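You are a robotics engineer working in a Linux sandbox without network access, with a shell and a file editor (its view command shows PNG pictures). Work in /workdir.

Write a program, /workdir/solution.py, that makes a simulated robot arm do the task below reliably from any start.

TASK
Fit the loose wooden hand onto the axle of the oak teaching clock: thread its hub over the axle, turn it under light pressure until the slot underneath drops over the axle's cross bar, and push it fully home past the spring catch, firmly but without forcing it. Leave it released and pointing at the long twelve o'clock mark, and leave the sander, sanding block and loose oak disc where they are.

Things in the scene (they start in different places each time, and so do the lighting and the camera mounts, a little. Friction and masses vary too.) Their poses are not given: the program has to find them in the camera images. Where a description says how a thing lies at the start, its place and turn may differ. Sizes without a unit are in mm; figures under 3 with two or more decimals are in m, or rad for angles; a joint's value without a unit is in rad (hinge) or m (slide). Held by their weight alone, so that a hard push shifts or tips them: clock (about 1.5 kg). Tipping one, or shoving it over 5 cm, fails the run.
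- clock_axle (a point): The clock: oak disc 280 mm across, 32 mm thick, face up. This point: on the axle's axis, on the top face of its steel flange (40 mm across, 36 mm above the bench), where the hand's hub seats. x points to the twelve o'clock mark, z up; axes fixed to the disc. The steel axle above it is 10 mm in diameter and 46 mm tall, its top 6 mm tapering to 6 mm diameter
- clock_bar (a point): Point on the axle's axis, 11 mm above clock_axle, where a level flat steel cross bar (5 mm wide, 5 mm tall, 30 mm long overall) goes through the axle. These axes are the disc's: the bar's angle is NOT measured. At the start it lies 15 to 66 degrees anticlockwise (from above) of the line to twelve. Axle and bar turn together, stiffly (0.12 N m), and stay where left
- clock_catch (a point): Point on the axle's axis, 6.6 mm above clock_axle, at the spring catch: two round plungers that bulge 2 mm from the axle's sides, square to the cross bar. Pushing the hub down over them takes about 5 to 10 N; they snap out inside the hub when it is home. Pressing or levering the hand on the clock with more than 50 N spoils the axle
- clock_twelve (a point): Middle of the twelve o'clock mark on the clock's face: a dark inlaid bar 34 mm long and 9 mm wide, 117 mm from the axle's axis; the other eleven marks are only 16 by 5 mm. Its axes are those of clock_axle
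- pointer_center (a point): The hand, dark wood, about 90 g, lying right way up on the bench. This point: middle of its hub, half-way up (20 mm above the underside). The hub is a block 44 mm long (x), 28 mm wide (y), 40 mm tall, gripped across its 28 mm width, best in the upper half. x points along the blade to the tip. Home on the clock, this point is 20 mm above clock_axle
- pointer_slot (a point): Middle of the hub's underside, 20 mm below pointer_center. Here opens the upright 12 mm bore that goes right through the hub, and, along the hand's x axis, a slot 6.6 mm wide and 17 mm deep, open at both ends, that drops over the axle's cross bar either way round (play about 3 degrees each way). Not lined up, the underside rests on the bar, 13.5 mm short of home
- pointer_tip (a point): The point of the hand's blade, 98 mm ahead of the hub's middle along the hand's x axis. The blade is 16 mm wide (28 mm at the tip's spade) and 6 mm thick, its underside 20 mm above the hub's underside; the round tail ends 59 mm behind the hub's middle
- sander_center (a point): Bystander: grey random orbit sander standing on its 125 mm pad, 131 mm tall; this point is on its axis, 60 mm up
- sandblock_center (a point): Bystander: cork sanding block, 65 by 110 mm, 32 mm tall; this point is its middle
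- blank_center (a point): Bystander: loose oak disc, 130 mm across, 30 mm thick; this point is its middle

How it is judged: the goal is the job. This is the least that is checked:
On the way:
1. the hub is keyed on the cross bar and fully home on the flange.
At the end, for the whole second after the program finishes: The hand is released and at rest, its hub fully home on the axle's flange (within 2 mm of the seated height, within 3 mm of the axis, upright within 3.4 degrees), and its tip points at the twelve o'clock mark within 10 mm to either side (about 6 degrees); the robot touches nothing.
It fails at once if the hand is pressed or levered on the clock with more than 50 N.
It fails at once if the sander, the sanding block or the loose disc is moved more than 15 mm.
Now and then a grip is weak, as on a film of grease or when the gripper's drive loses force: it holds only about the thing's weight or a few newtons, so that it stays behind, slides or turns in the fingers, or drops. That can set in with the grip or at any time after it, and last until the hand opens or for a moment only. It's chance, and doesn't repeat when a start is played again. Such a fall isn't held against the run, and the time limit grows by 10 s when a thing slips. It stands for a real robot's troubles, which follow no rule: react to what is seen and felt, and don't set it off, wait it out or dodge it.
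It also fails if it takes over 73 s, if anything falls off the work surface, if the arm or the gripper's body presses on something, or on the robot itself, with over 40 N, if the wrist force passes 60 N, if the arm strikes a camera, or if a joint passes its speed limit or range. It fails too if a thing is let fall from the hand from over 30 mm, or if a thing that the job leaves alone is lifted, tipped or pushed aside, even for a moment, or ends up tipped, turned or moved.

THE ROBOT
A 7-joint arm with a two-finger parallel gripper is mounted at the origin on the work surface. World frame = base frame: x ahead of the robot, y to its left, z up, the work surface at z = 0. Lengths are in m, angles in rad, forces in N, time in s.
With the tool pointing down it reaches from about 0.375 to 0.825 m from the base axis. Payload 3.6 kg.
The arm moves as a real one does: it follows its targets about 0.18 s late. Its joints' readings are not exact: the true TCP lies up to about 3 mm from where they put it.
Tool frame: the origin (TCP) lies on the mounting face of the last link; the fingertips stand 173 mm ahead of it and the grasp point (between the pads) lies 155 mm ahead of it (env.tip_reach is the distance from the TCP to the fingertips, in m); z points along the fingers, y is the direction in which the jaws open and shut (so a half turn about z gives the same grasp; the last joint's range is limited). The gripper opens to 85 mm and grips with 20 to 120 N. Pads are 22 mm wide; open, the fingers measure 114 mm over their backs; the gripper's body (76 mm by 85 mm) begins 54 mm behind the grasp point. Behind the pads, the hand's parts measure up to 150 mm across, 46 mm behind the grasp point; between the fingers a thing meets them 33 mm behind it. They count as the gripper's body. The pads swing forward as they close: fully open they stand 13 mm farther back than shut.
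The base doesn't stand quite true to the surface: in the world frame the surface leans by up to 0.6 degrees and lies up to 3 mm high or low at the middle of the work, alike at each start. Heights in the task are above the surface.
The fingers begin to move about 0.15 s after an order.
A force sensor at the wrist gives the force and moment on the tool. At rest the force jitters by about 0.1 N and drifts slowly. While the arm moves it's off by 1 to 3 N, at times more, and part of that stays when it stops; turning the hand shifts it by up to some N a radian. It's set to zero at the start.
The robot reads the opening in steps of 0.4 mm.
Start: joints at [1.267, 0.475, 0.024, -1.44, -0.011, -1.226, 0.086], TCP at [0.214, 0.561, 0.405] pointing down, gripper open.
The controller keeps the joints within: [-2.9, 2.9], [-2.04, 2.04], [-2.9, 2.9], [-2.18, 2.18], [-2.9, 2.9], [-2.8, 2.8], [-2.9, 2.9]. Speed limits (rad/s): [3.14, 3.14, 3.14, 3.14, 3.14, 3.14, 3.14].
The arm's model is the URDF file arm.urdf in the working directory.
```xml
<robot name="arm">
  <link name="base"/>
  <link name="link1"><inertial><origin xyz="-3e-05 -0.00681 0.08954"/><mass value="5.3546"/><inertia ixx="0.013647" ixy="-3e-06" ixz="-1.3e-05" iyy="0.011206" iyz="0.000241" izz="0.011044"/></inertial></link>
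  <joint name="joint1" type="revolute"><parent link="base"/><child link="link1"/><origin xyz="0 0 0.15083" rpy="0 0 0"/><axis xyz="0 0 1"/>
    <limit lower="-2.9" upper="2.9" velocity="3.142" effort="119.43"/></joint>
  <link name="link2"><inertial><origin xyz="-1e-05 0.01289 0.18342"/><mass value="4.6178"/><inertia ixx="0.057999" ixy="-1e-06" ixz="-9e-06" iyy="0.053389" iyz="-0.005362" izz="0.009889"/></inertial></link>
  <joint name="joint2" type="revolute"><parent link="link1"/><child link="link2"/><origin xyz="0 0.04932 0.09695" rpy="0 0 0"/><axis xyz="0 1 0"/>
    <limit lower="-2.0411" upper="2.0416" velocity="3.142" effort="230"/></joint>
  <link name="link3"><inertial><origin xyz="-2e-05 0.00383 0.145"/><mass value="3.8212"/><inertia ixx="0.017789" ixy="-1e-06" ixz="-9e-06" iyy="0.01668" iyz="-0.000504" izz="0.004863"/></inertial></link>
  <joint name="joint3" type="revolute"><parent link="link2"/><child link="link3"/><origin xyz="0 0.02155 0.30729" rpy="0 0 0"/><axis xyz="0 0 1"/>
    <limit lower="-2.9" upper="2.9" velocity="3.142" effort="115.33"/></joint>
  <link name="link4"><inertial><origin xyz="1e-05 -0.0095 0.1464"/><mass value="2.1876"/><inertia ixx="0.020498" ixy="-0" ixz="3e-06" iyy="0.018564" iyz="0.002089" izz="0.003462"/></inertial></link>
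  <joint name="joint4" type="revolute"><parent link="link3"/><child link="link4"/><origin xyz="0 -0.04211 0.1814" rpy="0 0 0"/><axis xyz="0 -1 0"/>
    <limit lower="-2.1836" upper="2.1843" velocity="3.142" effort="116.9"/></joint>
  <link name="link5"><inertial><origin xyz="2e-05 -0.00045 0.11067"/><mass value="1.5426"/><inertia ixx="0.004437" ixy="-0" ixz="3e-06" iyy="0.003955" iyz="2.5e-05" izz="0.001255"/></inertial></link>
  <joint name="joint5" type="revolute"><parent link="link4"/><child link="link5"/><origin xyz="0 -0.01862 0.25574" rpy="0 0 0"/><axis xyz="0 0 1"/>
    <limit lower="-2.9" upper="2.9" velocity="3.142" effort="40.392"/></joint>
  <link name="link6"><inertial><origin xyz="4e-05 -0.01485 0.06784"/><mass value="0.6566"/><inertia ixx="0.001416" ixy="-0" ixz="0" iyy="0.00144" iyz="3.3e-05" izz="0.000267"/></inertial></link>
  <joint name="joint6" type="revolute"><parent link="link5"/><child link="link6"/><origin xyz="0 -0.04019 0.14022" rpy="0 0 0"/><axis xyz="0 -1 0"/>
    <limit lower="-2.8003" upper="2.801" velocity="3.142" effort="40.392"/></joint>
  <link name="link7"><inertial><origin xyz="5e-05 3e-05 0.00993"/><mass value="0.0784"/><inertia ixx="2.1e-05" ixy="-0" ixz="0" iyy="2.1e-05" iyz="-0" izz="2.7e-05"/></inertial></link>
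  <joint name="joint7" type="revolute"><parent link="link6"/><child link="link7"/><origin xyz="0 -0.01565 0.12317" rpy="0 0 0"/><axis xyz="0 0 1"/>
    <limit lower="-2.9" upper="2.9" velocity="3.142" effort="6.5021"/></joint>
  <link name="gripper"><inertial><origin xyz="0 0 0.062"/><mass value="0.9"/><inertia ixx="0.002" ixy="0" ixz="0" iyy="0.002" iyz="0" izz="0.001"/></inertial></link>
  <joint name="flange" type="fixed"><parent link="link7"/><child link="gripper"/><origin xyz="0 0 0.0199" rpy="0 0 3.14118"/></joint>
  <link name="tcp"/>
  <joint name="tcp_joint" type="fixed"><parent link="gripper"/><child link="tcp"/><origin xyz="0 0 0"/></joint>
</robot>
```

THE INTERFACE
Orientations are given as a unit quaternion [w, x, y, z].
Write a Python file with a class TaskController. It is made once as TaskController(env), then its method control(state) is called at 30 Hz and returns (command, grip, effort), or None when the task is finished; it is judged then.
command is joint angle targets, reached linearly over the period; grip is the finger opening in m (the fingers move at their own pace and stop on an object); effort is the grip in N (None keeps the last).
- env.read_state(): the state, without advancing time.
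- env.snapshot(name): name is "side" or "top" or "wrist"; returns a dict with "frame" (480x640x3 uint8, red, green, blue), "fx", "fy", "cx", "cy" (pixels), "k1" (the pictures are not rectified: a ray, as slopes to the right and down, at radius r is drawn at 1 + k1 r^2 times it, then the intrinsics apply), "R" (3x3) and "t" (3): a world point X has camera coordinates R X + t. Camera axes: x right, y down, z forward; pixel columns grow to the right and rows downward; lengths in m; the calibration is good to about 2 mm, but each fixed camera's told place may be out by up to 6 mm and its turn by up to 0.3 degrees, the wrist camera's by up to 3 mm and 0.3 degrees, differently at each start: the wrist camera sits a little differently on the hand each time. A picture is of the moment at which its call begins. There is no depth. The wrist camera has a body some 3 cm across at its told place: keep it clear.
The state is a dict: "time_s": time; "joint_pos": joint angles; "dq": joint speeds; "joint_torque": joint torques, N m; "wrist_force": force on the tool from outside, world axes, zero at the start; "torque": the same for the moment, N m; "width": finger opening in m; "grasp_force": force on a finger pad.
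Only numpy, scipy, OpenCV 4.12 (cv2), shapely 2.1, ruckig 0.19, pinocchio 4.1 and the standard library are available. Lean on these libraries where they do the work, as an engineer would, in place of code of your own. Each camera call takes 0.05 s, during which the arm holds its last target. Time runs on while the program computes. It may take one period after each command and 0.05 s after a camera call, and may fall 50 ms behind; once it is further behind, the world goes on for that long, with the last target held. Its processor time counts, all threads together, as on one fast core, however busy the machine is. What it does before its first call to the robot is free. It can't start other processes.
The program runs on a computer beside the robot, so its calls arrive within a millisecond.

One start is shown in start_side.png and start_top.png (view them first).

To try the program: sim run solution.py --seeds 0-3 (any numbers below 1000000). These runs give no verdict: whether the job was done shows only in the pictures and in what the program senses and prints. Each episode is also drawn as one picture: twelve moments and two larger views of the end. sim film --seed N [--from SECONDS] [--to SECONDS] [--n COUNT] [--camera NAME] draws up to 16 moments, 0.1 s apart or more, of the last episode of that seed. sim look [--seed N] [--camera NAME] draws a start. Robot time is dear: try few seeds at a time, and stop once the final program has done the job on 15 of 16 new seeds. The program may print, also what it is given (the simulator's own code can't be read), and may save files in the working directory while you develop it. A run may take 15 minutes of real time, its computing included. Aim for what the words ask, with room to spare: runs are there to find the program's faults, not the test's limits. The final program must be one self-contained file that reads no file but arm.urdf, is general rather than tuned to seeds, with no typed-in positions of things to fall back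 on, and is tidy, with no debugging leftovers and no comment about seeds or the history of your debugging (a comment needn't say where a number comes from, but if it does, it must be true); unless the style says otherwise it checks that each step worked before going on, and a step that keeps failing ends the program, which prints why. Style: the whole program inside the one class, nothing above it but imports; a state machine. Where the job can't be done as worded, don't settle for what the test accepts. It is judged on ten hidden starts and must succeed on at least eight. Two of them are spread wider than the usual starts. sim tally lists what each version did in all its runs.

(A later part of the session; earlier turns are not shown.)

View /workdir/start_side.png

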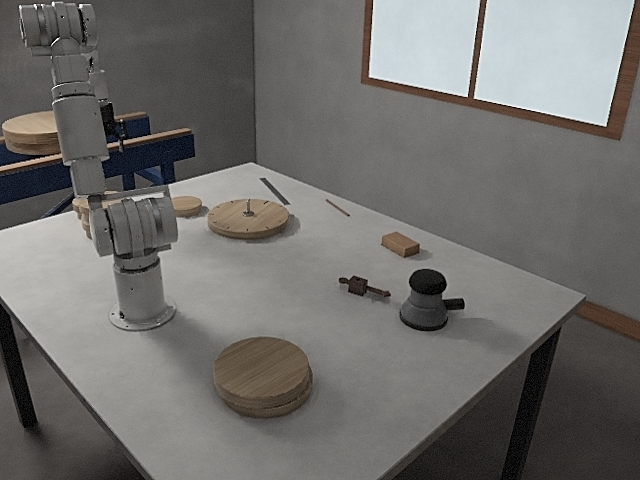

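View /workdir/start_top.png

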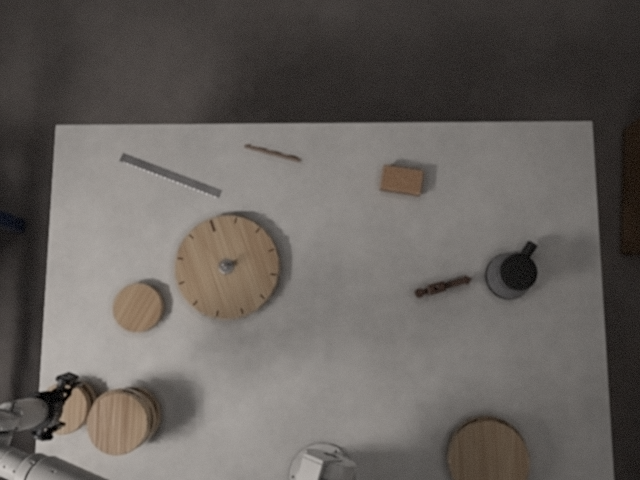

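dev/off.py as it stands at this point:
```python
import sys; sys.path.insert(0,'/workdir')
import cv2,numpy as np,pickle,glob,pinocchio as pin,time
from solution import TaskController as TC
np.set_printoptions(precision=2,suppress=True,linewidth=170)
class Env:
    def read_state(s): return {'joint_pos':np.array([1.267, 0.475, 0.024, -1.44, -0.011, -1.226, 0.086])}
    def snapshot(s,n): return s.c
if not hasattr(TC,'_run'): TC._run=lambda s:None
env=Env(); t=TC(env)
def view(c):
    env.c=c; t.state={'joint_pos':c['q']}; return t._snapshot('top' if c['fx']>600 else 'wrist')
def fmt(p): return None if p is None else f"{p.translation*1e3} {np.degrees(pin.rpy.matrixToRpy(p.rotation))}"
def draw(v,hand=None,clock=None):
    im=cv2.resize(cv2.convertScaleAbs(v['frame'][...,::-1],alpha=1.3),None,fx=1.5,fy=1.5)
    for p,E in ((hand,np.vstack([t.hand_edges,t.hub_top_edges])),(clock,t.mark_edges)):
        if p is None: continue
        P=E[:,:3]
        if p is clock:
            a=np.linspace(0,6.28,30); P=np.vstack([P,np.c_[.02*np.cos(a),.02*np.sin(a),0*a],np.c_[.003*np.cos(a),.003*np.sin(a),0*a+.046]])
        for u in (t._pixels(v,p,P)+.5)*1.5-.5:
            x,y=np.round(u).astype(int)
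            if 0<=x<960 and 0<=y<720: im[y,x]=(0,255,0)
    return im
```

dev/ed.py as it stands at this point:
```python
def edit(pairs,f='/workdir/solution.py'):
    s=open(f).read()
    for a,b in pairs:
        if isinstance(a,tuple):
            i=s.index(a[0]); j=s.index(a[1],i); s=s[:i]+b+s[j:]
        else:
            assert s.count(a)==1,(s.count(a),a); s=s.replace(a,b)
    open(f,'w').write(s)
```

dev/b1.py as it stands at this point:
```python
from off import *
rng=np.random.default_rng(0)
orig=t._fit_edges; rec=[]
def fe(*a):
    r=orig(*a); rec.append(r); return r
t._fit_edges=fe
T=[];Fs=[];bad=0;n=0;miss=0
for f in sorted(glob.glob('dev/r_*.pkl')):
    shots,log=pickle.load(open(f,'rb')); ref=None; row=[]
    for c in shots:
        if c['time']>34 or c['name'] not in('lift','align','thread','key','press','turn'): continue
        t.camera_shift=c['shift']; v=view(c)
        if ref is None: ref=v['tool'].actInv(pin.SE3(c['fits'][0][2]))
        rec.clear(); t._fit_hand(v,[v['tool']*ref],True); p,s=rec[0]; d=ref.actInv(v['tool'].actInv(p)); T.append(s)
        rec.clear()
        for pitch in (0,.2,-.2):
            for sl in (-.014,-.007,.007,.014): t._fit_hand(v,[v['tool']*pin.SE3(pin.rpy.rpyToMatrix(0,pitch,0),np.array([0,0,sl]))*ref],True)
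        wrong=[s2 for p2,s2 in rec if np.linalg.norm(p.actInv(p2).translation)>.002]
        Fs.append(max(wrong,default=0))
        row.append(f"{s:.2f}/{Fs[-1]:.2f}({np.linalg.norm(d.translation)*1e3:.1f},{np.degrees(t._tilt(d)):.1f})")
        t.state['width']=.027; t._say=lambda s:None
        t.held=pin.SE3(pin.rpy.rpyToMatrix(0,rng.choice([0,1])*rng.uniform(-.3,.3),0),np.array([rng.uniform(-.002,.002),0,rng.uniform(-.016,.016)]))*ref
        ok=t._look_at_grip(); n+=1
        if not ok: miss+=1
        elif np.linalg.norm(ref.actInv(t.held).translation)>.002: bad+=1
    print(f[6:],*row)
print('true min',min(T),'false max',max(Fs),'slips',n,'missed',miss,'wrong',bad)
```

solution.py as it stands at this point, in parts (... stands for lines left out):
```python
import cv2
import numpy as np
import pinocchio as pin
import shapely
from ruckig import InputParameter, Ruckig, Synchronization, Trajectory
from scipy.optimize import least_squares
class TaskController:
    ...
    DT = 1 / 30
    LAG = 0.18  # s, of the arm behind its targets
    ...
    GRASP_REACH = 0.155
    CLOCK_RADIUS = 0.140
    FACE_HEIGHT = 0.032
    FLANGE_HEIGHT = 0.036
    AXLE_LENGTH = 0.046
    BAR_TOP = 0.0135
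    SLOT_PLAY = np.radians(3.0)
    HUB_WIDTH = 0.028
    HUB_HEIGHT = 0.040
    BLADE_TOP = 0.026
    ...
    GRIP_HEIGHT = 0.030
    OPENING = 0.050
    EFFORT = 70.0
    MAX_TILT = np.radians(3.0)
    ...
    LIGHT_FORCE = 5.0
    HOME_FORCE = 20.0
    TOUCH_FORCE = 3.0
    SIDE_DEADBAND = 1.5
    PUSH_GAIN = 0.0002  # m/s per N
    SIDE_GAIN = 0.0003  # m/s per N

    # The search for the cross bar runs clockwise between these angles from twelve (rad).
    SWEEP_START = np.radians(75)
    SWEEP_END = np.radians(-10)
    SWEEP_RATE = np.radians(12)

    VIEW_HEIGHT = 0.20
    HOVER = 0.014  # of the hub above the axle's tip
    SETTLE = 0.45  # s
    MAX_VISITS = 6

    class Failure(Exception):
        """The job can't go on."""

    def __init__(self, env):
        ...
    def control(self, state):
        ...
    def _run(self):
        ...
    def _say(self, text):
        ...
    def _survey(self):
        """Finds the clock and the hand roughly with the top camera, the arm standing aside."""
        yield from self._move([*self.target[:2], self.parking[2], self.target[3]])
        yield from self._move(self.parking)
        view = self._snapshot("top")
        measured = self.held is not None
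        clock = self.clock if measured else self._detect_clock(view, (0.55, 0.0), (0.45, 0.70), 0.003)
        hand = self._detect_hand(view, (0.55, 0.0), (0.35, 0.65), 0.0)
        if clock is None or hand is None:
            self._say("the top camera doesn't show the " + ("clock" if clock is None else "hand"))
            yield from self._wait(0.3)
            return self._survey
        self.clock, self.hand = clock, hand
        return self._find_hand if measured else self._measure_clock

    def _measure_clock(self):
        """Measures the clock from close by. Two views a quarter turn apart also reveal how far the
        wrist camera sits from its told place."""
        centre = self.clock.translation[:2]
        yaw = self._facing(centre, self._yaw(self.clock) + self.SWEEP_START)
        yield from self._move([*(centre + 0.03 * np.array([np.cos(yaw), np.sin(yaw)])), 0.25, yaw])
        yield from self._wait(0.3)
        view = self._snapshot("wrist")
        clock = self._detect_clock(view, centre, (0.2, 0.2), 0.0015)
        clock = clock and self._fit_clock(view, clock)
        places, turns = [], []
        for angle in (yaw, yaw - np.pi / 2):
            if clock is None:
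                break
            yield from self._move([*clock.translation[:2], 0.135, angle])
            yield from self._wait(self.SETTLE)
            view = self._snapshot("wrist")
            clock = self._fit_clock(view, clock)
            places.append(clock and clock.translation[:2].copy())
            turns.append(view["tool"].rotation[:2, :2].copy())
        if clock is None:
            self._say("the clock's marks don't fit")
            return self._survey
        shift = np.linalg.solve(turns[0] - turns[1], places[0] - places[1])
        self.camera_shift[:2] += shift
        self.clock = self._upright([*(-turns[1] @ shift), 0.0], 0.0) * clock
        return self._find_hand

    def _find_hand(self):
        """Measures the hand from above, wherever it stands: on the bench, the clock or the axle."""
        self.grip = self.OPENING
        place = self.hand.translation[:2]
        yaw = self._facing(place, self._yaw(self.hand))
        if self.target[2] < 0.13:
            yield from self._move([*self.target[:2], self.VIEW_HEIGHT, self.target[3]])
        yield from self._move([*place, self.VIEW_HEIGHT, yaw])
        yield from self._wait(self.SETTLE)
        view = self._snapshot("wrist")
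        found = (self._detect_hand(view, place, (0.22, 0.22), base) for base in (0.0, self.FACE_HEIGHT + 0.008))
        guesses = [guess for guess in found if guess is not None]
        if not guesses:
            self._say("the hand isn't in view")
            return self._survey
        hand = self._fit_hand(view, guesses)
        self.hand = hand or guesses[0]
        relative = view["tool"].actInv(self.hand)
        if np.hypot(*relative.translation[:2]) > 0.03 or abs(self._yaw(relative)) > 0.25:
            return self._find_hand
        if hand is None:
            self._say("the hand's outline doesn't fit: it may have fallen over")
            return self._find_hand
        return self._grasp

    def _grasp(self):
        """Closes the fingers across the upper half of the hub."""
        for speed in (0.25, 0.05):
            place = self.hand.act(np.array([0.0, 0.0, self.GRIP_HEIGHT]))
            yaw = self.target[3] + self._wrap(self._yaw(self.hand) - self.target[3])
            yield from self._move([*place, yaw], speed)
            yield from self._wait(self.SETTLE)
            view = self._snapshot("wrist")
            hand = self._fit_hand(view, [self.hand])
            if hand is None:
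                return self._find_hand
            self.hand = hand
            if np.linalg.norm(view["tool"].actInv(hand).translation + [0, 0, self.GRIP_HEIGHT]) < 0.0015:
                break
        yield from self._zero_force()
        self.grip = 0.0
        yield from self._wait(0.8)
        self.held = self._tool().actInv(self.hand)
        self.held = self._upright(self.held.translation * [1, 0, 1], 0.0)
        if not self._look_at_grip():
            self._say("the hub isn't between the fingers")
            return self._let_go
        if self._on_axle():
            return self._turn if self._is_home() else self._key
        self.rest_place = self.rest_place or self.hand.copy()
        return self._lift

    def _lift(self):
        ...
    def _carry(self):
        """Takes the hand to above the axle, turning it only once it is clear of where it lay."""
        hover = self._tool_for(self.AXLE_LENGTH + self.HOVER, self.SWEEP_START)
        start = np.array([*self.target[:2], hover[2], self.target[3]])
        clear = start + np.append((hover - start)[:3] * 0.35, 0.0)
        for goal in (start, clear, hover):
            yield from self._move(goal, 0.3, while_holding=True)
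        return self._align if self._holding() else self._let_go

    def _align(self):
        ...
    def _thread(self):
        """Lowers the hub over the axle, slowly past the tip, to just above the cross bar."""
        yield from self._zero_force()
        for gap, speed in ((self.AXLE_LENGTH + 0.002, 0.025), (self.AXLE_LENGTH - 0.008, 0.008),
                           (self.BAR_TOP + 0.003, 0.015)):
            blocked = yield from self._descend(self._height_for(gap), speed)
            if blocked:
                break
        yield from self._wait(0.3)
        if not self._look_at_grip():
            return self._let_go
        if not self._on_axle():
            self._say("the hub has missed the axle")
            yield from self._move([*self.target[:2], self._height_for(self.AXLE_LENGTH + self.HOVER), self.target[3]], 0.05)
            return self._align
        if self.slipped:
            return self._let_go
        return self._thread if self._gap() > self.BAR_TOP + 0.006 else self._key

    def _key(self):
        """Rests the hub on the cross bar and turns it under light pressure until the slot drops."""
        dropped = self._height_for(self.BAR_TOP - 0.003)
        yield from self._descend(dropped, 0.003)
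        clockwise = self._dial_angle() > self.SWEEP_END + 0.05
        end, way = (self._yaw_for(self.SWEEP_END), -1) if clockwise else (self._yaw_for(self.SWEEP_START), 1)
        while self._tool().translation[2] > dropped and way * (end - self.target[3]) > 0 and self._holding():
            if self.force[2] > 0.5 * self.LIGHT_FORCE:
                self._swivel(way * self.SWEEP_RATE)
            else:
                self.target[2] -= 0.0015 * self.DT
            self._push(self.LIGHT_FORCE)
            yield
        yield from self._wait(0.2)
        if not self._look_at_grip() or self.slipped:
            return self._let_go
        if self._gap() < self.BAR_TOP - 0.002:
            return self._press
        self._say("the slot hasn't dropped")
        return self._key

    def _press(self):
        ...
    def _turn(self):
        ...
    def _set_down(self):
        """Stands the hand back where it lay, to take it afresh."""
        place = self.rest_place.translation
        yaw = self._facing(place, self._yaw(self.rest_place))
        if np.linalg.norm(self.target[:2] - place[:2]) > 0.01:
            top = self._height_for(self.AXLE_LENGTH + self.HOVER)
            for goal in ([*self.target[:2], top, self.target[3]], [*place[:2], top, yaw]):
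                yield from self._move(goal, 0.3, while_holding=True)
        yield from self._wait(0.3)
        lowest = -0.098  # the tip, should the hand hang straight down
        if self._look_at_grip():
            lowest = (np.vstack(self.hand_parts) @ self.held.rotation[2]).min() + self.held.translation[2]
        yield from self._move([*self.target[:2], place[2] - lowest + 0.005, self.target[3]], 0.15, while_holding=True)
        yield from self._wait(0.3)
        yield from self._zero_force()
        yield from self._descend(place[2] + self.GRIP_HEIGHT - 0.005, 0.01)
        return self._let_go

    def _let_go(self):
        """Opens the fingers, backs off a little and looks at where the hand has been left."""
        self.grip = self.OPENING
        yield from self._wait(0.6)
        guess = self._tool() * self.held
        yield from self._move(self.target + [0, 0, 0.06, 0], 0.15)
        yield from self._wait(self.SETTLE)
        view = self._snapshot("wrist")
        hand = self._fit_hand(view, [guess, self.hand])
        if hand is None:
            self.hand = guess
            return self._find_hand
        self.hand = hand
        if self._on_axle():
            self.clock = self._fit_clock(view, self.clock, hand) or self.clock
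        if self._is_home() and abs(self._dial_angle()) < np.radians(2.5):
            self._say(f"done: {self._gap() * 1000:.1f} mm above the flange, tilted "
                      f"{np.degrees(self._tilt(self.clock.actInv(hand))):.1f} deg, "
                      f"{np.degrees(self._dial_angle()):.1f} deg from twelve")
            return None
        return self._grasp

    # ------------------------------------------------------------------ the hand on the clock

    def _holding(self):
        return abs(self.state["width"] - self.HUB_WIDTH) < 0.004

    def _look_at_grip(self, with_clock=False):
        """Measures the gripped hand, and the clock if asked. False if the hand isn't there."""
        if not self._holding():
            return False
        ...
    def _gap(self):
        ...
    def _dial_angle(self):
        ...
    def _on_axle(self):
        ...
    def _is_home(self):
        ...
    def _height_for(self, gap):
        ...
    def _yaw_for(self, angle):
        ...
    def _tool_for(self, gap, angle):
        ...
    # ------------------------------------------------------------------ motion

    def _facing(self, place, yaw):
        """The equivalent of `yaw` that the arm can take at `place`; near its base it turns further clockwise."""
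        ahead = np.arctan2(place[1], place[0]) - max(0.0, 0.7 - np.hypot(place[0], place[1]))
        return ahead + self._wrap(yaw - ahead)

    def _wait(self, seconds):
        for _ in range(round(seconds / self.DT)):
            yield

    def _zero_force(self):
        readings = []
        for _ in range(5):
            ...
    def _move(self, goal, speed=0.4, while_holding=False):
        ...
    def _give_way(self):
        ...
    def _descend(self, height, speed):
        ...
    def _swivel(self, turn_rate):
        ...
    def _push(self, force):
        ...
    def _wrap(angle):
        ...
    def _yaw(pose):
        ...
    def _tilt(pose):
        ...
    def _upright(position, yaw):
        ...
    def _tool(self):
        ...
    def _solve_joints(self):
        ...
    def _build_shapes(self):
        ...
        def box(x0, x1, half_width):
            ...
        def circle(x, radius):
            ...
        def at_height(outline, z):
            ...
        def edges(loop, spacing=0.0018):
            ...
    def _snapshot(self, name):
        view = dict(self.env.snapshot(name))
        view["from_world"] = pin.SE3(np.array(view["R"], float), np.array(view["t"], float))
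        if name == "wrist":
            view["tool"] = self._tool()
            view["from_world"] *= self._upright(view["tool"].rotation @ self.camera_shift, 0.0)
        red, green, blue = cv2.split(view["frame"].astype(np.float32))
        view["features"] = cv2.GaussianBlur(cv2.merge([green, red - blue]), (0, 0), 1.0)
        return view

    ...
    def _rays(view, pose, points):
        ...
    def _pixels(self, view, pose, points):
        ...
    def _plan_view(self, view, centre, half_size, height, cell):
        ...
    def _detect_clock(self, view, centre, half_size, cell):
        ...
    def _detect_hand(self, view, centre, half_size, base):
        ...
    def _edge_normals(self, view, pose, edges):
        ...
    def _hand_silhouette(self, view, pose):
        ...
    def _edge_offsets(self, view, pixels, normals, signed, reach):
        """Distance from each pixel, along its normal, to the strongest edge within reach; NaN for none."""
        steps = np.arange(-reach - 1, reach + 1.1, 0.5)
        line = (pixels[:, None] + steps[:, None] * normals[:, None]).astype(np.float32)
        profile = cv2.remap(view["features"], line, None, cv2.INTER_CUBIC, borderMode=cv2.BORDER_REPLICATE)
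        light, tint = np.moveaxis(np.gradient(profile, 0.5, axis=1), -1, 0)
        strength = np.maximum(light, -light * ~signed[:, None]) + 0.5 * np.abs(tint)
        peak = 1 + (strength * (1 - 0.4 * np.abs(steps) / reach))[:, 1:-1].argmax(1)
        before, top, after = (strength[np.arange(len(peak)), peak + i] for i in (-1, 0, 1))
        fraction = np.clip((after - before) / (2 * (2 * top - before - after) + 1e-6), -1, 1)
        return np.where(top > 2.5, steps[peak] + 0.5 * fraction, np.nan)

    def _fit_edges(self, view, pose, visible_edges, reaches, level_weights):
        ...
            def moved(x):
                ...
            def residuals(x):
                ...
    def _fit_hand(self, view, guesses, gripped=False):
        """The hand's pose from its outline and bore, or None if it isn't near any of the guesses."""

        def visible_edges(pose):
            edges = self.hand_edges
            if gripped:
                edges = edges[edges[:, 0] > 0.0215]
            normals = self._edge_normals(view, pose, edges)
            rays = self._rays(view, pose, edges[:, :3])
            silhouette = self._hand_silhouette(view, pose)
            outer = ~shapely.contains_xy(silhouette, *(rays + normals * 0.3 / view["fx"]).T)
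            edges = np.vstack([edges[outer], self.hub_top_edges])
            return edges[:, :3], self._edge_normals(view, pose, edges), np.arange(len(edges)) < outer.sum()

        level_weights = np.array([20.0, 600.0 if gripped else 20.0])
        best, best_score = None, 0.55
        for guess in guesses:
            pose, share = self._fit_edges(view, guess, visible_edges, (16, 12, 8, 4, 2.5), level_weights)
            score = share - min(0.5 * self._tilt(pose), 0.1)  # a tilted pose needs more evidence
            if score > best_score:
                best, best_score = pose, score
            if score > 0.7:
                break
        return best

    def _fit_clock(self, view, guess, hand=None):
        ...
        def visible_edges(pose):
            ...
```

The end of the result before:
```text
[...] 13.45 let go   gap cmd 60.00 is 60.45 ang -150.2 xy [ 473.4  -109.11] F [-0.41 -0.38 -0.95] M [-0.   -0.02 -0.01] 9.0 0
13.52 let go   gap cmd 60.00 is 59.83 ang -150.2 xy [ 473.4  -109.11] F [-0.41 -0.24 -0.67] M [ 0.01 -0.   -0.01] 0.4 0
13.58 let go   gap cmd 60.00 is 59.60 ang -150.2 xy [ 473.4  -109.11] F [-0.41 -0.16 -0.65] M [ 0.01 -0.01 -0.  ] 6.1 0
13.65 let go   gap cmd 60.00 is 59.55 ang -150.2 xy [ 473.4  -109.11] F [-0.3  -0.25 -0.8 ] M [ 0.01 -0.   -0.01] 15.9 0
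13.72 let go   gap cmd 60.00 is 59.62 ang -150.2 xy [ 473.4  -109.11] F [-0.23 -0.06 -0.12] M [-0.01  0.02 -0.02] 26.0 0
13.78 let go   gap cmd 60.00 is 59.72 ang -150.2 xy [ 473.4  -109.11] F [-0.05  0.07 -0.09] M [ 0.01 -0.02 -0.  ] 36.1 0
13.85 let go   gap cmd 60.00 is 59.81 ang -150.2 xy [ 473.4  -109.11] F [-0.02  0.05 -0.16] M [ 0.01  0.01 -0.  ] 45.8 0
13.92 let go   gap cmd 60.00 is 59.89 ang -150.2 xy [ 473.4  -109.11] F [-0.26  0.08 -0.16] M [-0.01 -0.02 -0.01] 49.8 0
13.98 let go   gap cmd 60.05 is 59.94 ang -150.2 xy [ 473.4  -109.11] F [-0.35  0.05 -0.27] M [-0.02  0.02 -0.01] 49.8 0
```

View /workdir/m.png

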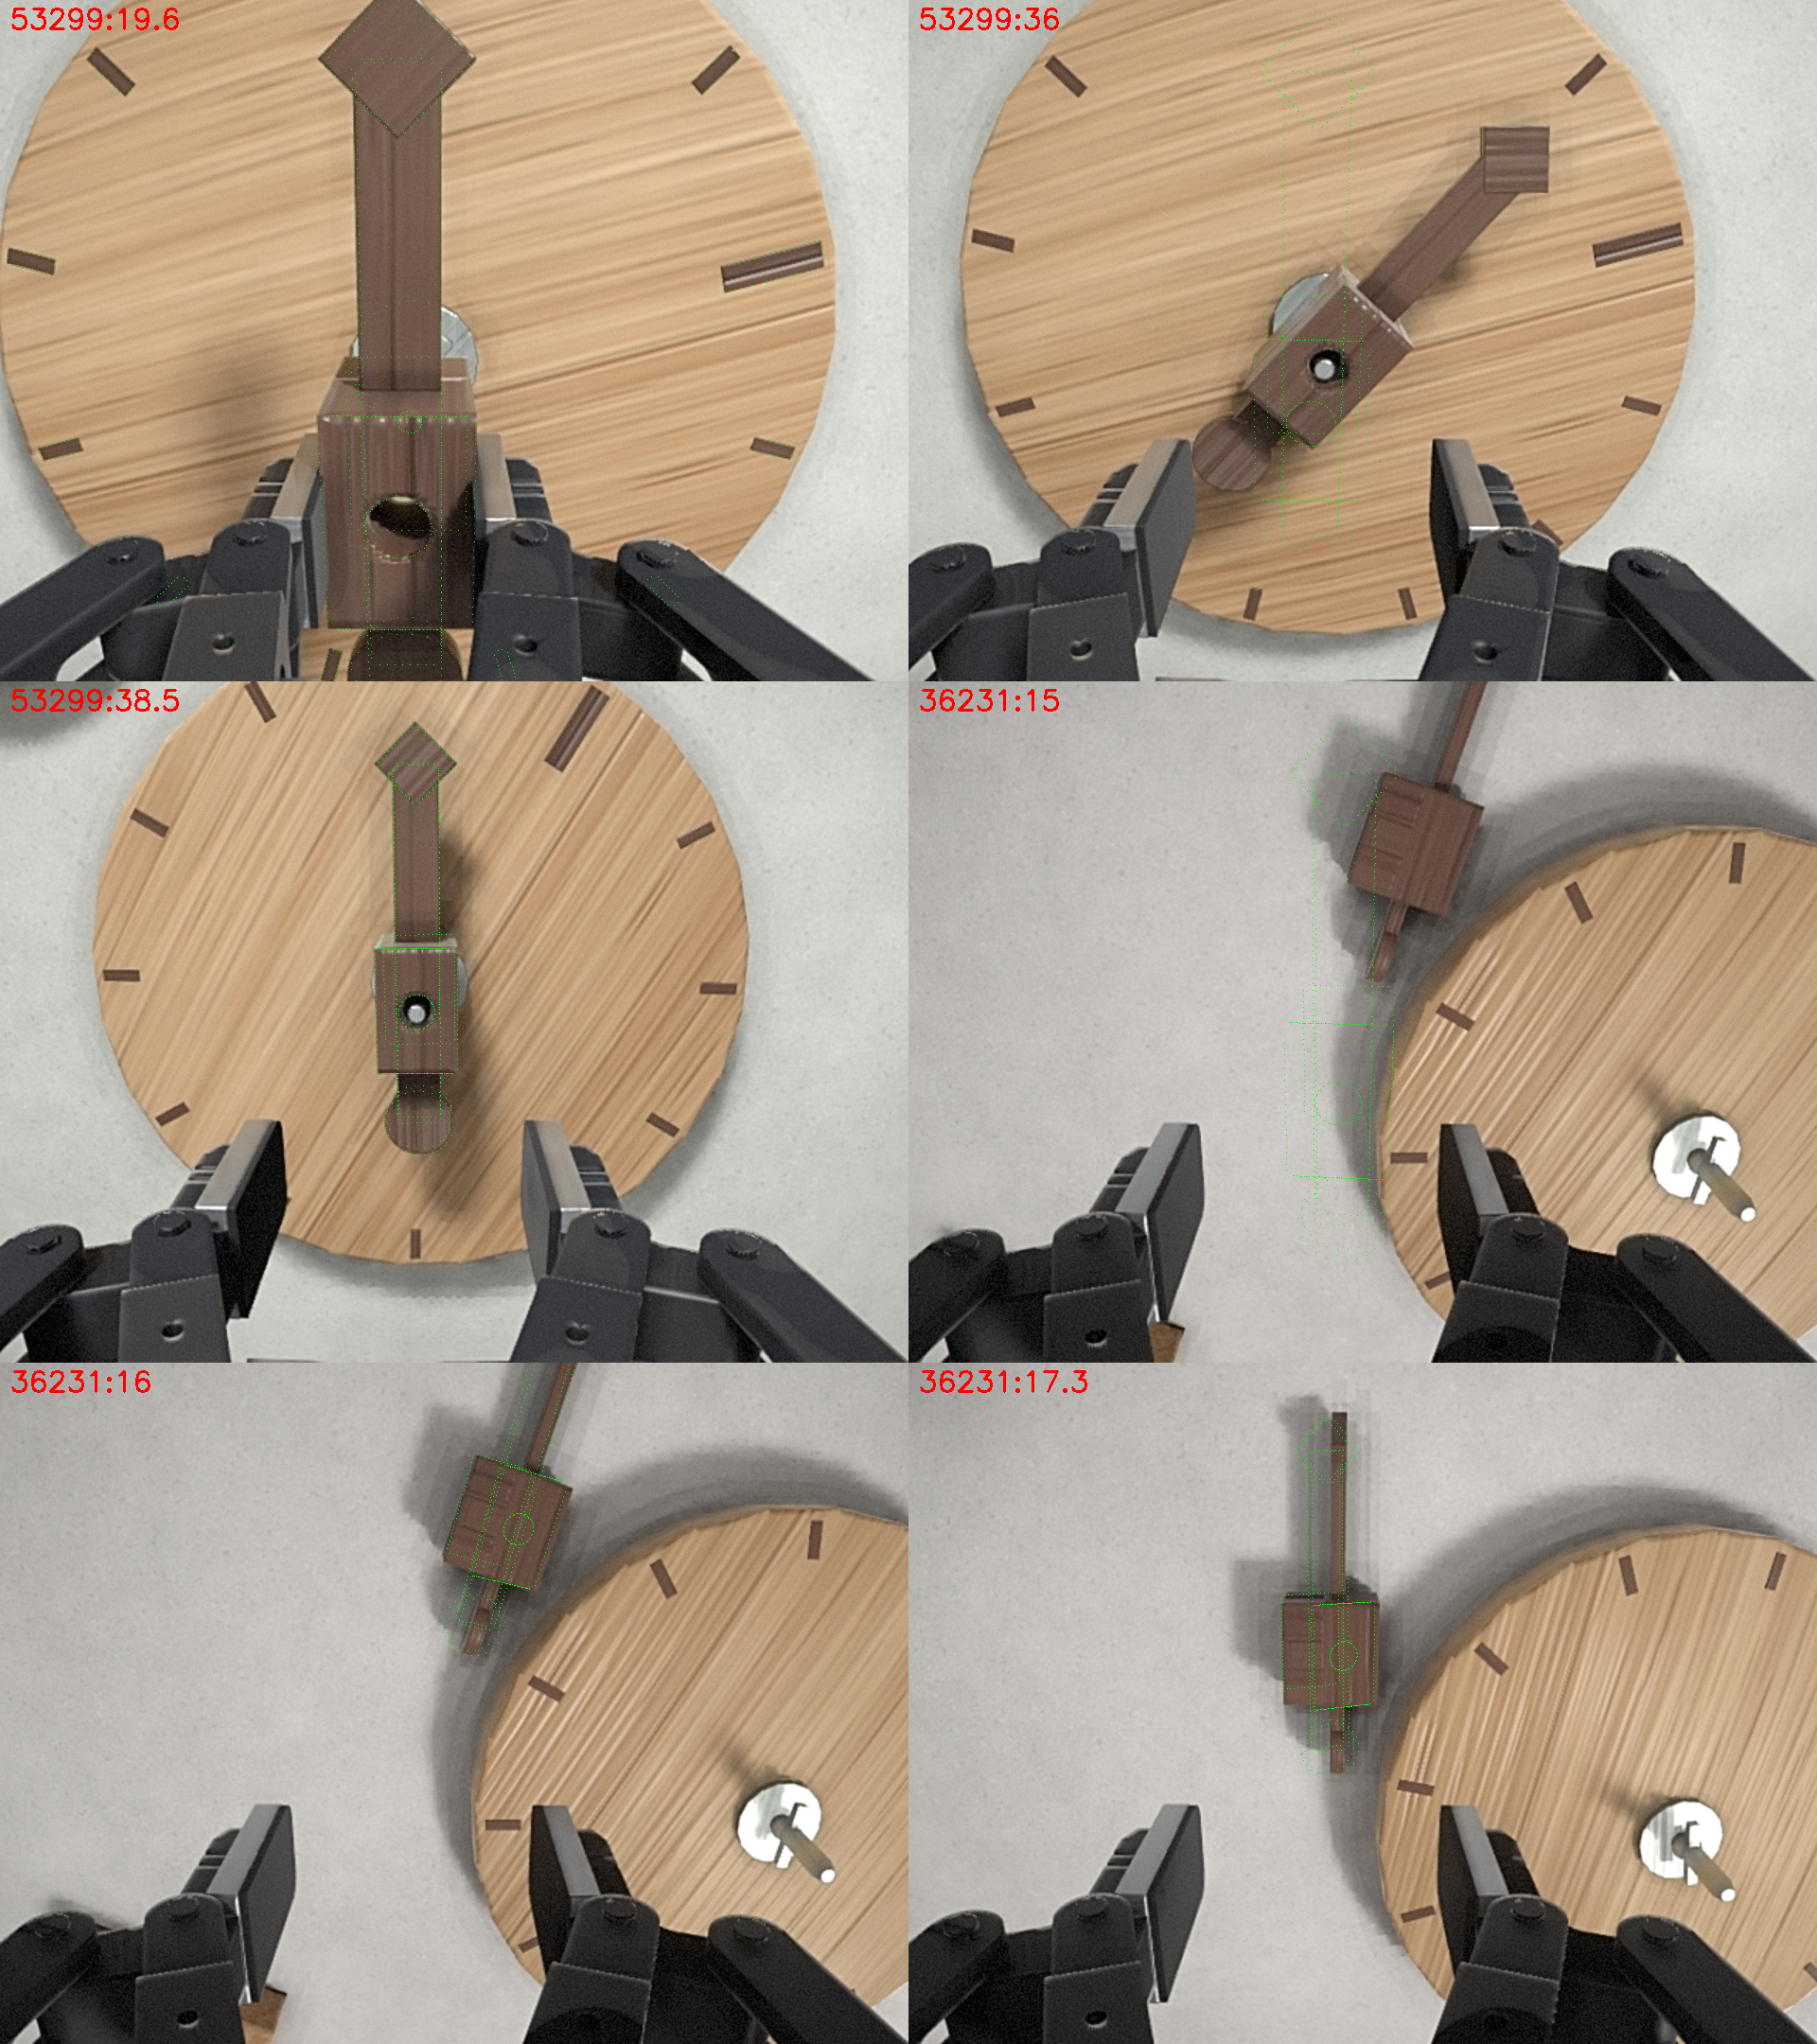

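```bash
cd /workdir; cat > dev/b4.py <<'E'
from off import *
shots,log=pickle.load(open('dev/r_53299.pkl','rb'))
c=min(shots,key=lambda c:abs(c['time']-38.5)); t.camera_shift=c['shift']; v=view(c); p=pin.SE3(c['fits'][1][2])
vis=[]; o=TC._fit_edges
t._fit_edges=lambda v,p,ve,r,w:(vis.append(ve),o(t,v,p,ve,r,w))[1]
t._fit_hand(v,[p]); P,N,S=vis[0](p); px=t._pixels(v,p,P); off=t._edge_offsets(v,px,N,S,8)
im=cv2.resize(v['frame'][...,::-1],None,fx=3,fy=3,interpolation=cv2.INTER_CUBIC)
for a,n,o_ in zip(px,N,off):
    cv2.circle(im,tuple(((a+np.nan_to_num(o_)*n+.5)*3).astype(int).tolist()),1,(0,255,0) if abs(o_)<1.5 else (0,0,255),-1)
r,g,b=cv2.split(cv2.GaussianBlur(v['frame'].astype(np.float32),(0,0),1))
f=lambda x:cv2.cvtColor(cv2.resize(np.clip(x,0,255).astype(np.uint8),None,fx=3,fy=3),cv2.COLOR_GRAY2BGR)[50:1050,700:1060]
cv2.imwrite('m.png',np.hstack([im[50:1050,700:1060],f(g),f(r-b),f(g-b),f(100+5*(r-2*g+b))]))
E
python3 dev/b4.py
```

View /workdir/m.png

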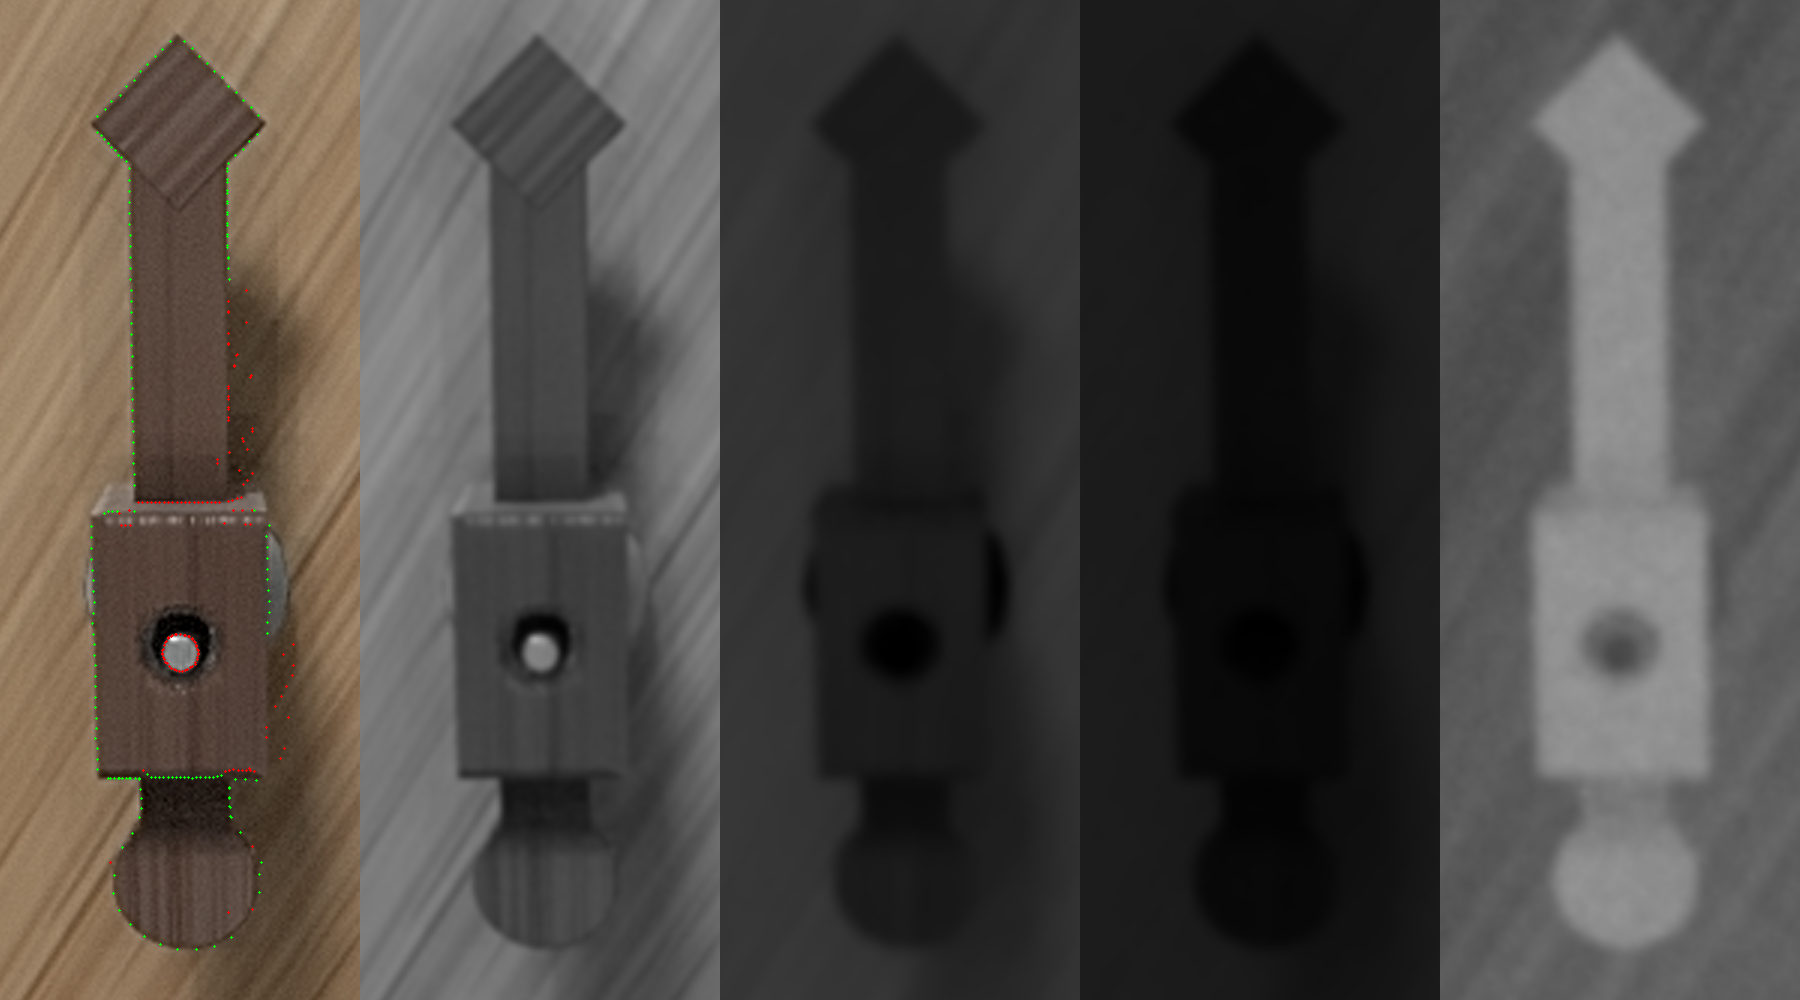

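```bash
cd /workdir; python3 - <<'E'
import sys; sys.path.insert(0,'dev')
from ed import edit
edit([
('cv2.merge([green, red - blue])','cv2.merge([green, red - blue, 2 * green - red - blue])'),
("        light, tint = np.moveaxis","        light, tint, hue = np.moveaxis"),
("        strength = np.maximum(light, -light * ~signed[:, None]) + 0.5 * np.abs(tint)\n",
 "        strength = np.maximum(light, -light * ~signed[:, None]) + 0.5 * np.abs(tint)\n        strength += 3.0 * np.maximum(hue, 0) * signed[:, None]  # the dark wood's hue survives shadow and glare\n"),
("            edges = np.vstack([edges[outer], self.hub_top_edges])\n","            edges = np.vstack([edges[outer], self.hub_top_edges]) if gripped else edges[outer]\n"),
('''        """The hand's pose from its outline and bore, or None if it isn't near any of the guesses."""''','''        """The hand's pose from its outline, or None if it isn't near any of the guesses.

        When gripped, the hub's sides are hidden and the edges of its top stand in for them.
        """'''),
])
E
cat > dev/b5.py <<'E'
from off import *
orig=t._fit_edges; rec=[]
def fe(*a):
    r=orig(*a); rec.append(r); return r
t._fit_edges=fe; R={}
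for f in sorted(glob.glob('dev/r_*.pkl')):
    shots,log=pickle.load(open(f,'rb')); prev=None
    for c in shots:
        t.camera_shift=c['shift']; v=view(c)
        H=[x for x in c['fits'] if x[0]=='hand']; C=[x for x in c['fits'] if x[0]=='clock']
        gr=c['name'] in('lift','align','thread','key','press','turn','set down') or (c['name']=='grasp' and [l for l in log if l[0]['time_s']==c['time']][0][0]['width']<.035)
        if H:
            rec.clear(); p=t._fit_hand(v,[pin.SE3(x[1]) for x in H[:2]],gr); s=max(r[1] for r in rec)
            if p is None or s<.72: print(f,round(c['time'],1),c['name'],round(s,2),fmt(p))
            if p: R.setdefault(('grip' if gr else c['name']),[]).append([s,*np.degrees(pin.rpy.matrixToRpy(v['tool'].actInv(p).rotation))[:2]])
        if C:
            rec.clear(); p=t._fit_clock(v,pin.SE3(C[0][1]),p if H else None); R.setdefault('clock',[]).append([rec[0][1],(p.translation[2]-C[0][2][2,3])*1e3,np.degrees(t._tilt(p))])
for k,a in R.items(): a=np.array(a); print(k,len(a),'min',a.min(0),'mean',a.mean(0),'max',a.max(0),'sd',a.std(0))
E
python3 dev/b5.py; python3 dev/b1.py | tail -1
```

```text
dev/r_30118.pkl 31.4 press 0.59 [415.14 185.03  37.81] [-0.   -1.17 -1.78]
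dev/r_36231.pkl 15.2 let go 0.15 None
dev/r_36231.pkl 16.1 find hand 0.44 None
dev/r_36231.pkl 17.5 find hand 0.48 None
dev/r_36231.pkl 18.6 find hand 0.56 None
dev/r_36231.pkl 19.4 find hand 0.52 None
dev/r_36231.pkl 20.2 find hand 0.59 None
dev/r_53299.pkl 36.2 let go 0.16 None
clock 52 min [ 0.72 -0.05  0.22] mean [ 0.86 -0.    0.4 ] max [1.   0.09 0.6 ] sd [0.08 0.02 0.1 ]
find hand 15 min [ 0.86 -0.63 -0.94] mean [0.97 0.23 1.08] max [1.   1.27 3.69] sd [0.04 0.42 1.58]
grasp 17 min [ 0.91 -0.34 -0.59] mean [0.98 0.16 1.  ] max [1.   0.8  2.75] sd [0.02 0.35 0.9 ]
grip 75 min [ 0.59 -0.22 -1.17] mean [0.9  0.01 0.78] max [0.98 0.22 3.65] sd [0.06 0.07 0.85]
let go 12 min [ 0.91 -0.56  0.27] mean [ 0.96 -0.03  0.65] max [1.   0.57 2.47] sd [0.03 0.29 0.56]
true min 0.37037037037037035 false max 0.9437229437229437 slips 54 missed 0 wrong 11
```

```bash
cd /workdir; python3 - <<'E'
import sys; sys.path.insert(0,'dev')
from ed import edit
edit([
("        best, best_score = None, 0.55\n","        best, best_score = None, 0.55 if gripped else 0.65\n"),
("            if score > 0.7:","            if score > 0.78:"),
("        self.held = self._upright(self.held.translation * [1, 0, 1], 0.0)\n","        self.held.translation[1] = 0.0  # the jaws centre it\n"),
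("            return self._turn if self._is_home() else self._key\n","            return self._key\n"),
('''        """Closes the fingers across the upper half of the hub."""
        for speed in (0.25, 0.05):
            place = self.hand.act(np.array([0.0, 0.0, self.GRIP_HEIGHT]))
''','''        """Closes the fingers across the upper half of the hub."""
        for speed in (0.25, 0.05):
            place = self._grasp_point()
'''),
("            if np.linalg.norm(view[\"tool\"].actInv(hand).translation + [0, 0, self.GRIP_HEIGHT]) < 0.0015:","            if np.linalg.norm(view[\"tool\"].translation - self._grasp_point()) < 0.0018:"),
("    def _holding(self):\n",'''    def _grasp_point(self):
        """Where to grip the hub; higher than usual if a finger would otherwise land on the clock."""
        point = self.hand.act(np.array([0.0, 0.0, self.GRIP_HEIGHT]))
        for side in (-1, 1):
            finger = self.hand.act(np.array([0.0, side * (self.OPENING / 2 + 0.005), 0.0]))
            if np.hypot(*self.clock.actInv(finger)[:2]) < self.CLOCK_RADIUS + 0.012:
                face = self.clock.translation[2] - self.FLANGE_HEIGHT + self.FACE_HEIGHT
                point[2] = max(point[2], face + self.env.tip_reach - self.GRASP_REACH)
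        return point

    def _holding(self):
'''),
(("        if not self._look_at_grip():\n            return self._let_go\n        if not self._on_axle():","        return self._thread if self._gap()"),
'''        seen = self._look_at_grip()
        threaded = self._on_axle() if seen else self.target[2] < self._height_for(self.AXLE_LENGTH - 0.006)
        if self._holding() and not threaded:
            self._say("the hub has missed the axle")
            yield from self._move(self._at_height(self._height_for(self.HOVER_GAP)), 0.05)
            return self._align
        if not seen or self.slipped:
            return self._let_go
'''),
("    HOVER = 0.014  # of the hub above the axle's tip\n","    HOVER_GAP = AXLE_LENGTH + 0.014\n"),
(("        hover = self._tool_for(","        for goal in (start, clear, hover)"),'''        hover = self._tool_for(self.HOVER_GAP, self.SWEEP_START)
        start = self._at_height(hover[2])
        clear = start + (hover - start) * [0.35, 0.35, 0, 0]
'''),
(("        yaw = self._facing(place, self._yaw(self.rest_place))","        yield from self._wait(0.3)\n        lowest"),'''        if np.linalg.norm(self.target[:2] - place[:2]) > 0.01:
            start = self._at_height(self._height_for(self.HOVER_GAP))
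            end = np.array([*place[:2], start[2], self._facing(place, self._yaw(self.rest_place))])
            for goal in (start, end + (start - end) * [0.35, 0.35, 0, 0], end):
                yield from self._move(goal, 0.3, while_holding=True)
'''),
("self._move([*self.target[:2], place[2] - lowest + 0.005, self.target[3]], 0.15","self._move(self._at_height(place[2] - lowest + 0.005), 0.15"),
("self._move([*self.target[:2], self.parking[2], self.target[3]])","self._move(self._at_height(self.parking[2]))"),
("self._move([*self.target[:2], self.VIEW_HEIGHT, self.target[3]])","self._move(self._at_height(self.VIEW_HEIGHT))"),
("        if self.target[2] < 0.13:\n","        if self.target[2] < self.LOW_VIEW_HEIGHT:\n"),
("0.135, angle])","self.LOW_VIEW_HEIGHT, angle])"),
("    VIEW_HEIGHT = 0.20\n","    VIEW_HEIGHT = 0.20\n    LOW_VIEW_HEIGHT = 0.135\n"),
("    def _wait(self, seconds):\n",'''    def _at_height(self, height):
        """The tool target straight above or below the present one."""
        return np.array([*self.target[:2], height, self.target[3]])

    def _wait(self, seconds):
'''),
("        if self._on_axle():\n            self.clock = self._fit_clock","        if np.hypot(*self.clock.actInv(hand).translation[:2]) < 0.03:\n            self.clock = self._fit_clock"),
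])
E
mkdir -p dev/old; mv dev/r_{70775,30118,53299,36231}.pkl dev/old/; python3 dev/b1.py | tail -1
python3 -c "
import pinocchio as pin,numpy as np
a=pin.SE3.Random(); a.translation[1]=0.0; print(a.translation)"
mkdir -p dev/looks; for s in $(seq 200 247); do f=$(sim look --seed $s --camera top | awk '{print $2}'); mv $f dev/looks/$s.png; done
cat > dev/a6.py <<'E'
from off import *
shots,log=pickle.load(open('dev/old/r_53299.pkl','rb'))
real=cv2.minMaxLoc; sc=[]
def mm(m):
    r=real(m); sc.append(r[1]); return r
cv2.minMaxLoc=mm
c=dict(shots[0]); ims=[]; R=[]
for f in sorted(glob.glob('dev/looks/*.png')):
    c['frame']=cv2.imread(f)[...,::-1].copy(); v=view(c); sc.clear()
    ck=t._detect_clock(v,(.55,0),(.45,.7),.003); s0=sc[0]/(np.pi*(140/3)**2); sc.clear(); hd=t._detect_hand(v,(.55,0),(.35,.65),0); s=np.array(sc); b=s.argmax()
    R.append([s0,s.max(),s.max()-np.roll(s,-b)[33:40].max(),np.degrees(t._yaw(ck)),np.hypot(*ck.translation[:2]),np.hypot(*hd.translation[:2]),np.linalg.norm((ck.translation-hd.translation)[:2])])
    im=cv2.imread(f)
    for p,L in((ck,.14),(hd,.098)):
        a,b=t._pixels(v,p,np.array([[0,0,.01],[L,0,.01]])).astype(int).tolist(); cv2.arrowedLine(im,a,b,(0,255,0),1)
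    ims.append(cv2.resize(im[140:380,130:590],None,fx=.7,fy=.7,interpolation=cv2.INTER_AREA))
R=np.array(R); print(R.min(0),R.max(0))
cv2.imwrite('m.png',np.vstack([np.hstack(ims[i:i+6]) for i in range(0,48,6)]))
E
python3 dev/a6.py
```

View /workdir/m.png

```text
true min 0.782608695652174 false max 0.7543103448275862 slips 37 missed 0 wrong 0
[ 0.59688007  0.         -0.60489726]
Traceback (most recent call last):
  File "/workdir/dev/a6.py", line 11, in <module>
    R.append([s0,s.max(),s.max()-np.roll(s,-b)[33:40].max(),np.degrees(t._yaw(ck)),np.hypot(*ck.translation[:2]),np.hypot(*hd.translation[:2]),np.linalg.norm((ck.translation-hd.translation)[:2])])
                                                                       ~~~~~~^^^^
  File "/workdir/solution.py", line 493, in _yaw
    return np.arctan2(pose.rotation[1, 0], pose.rotation[0, 0])
                      ^^^^^^^^^^^^^
AttributeError: 'NoneType' object has no attribute 'rotation'
```

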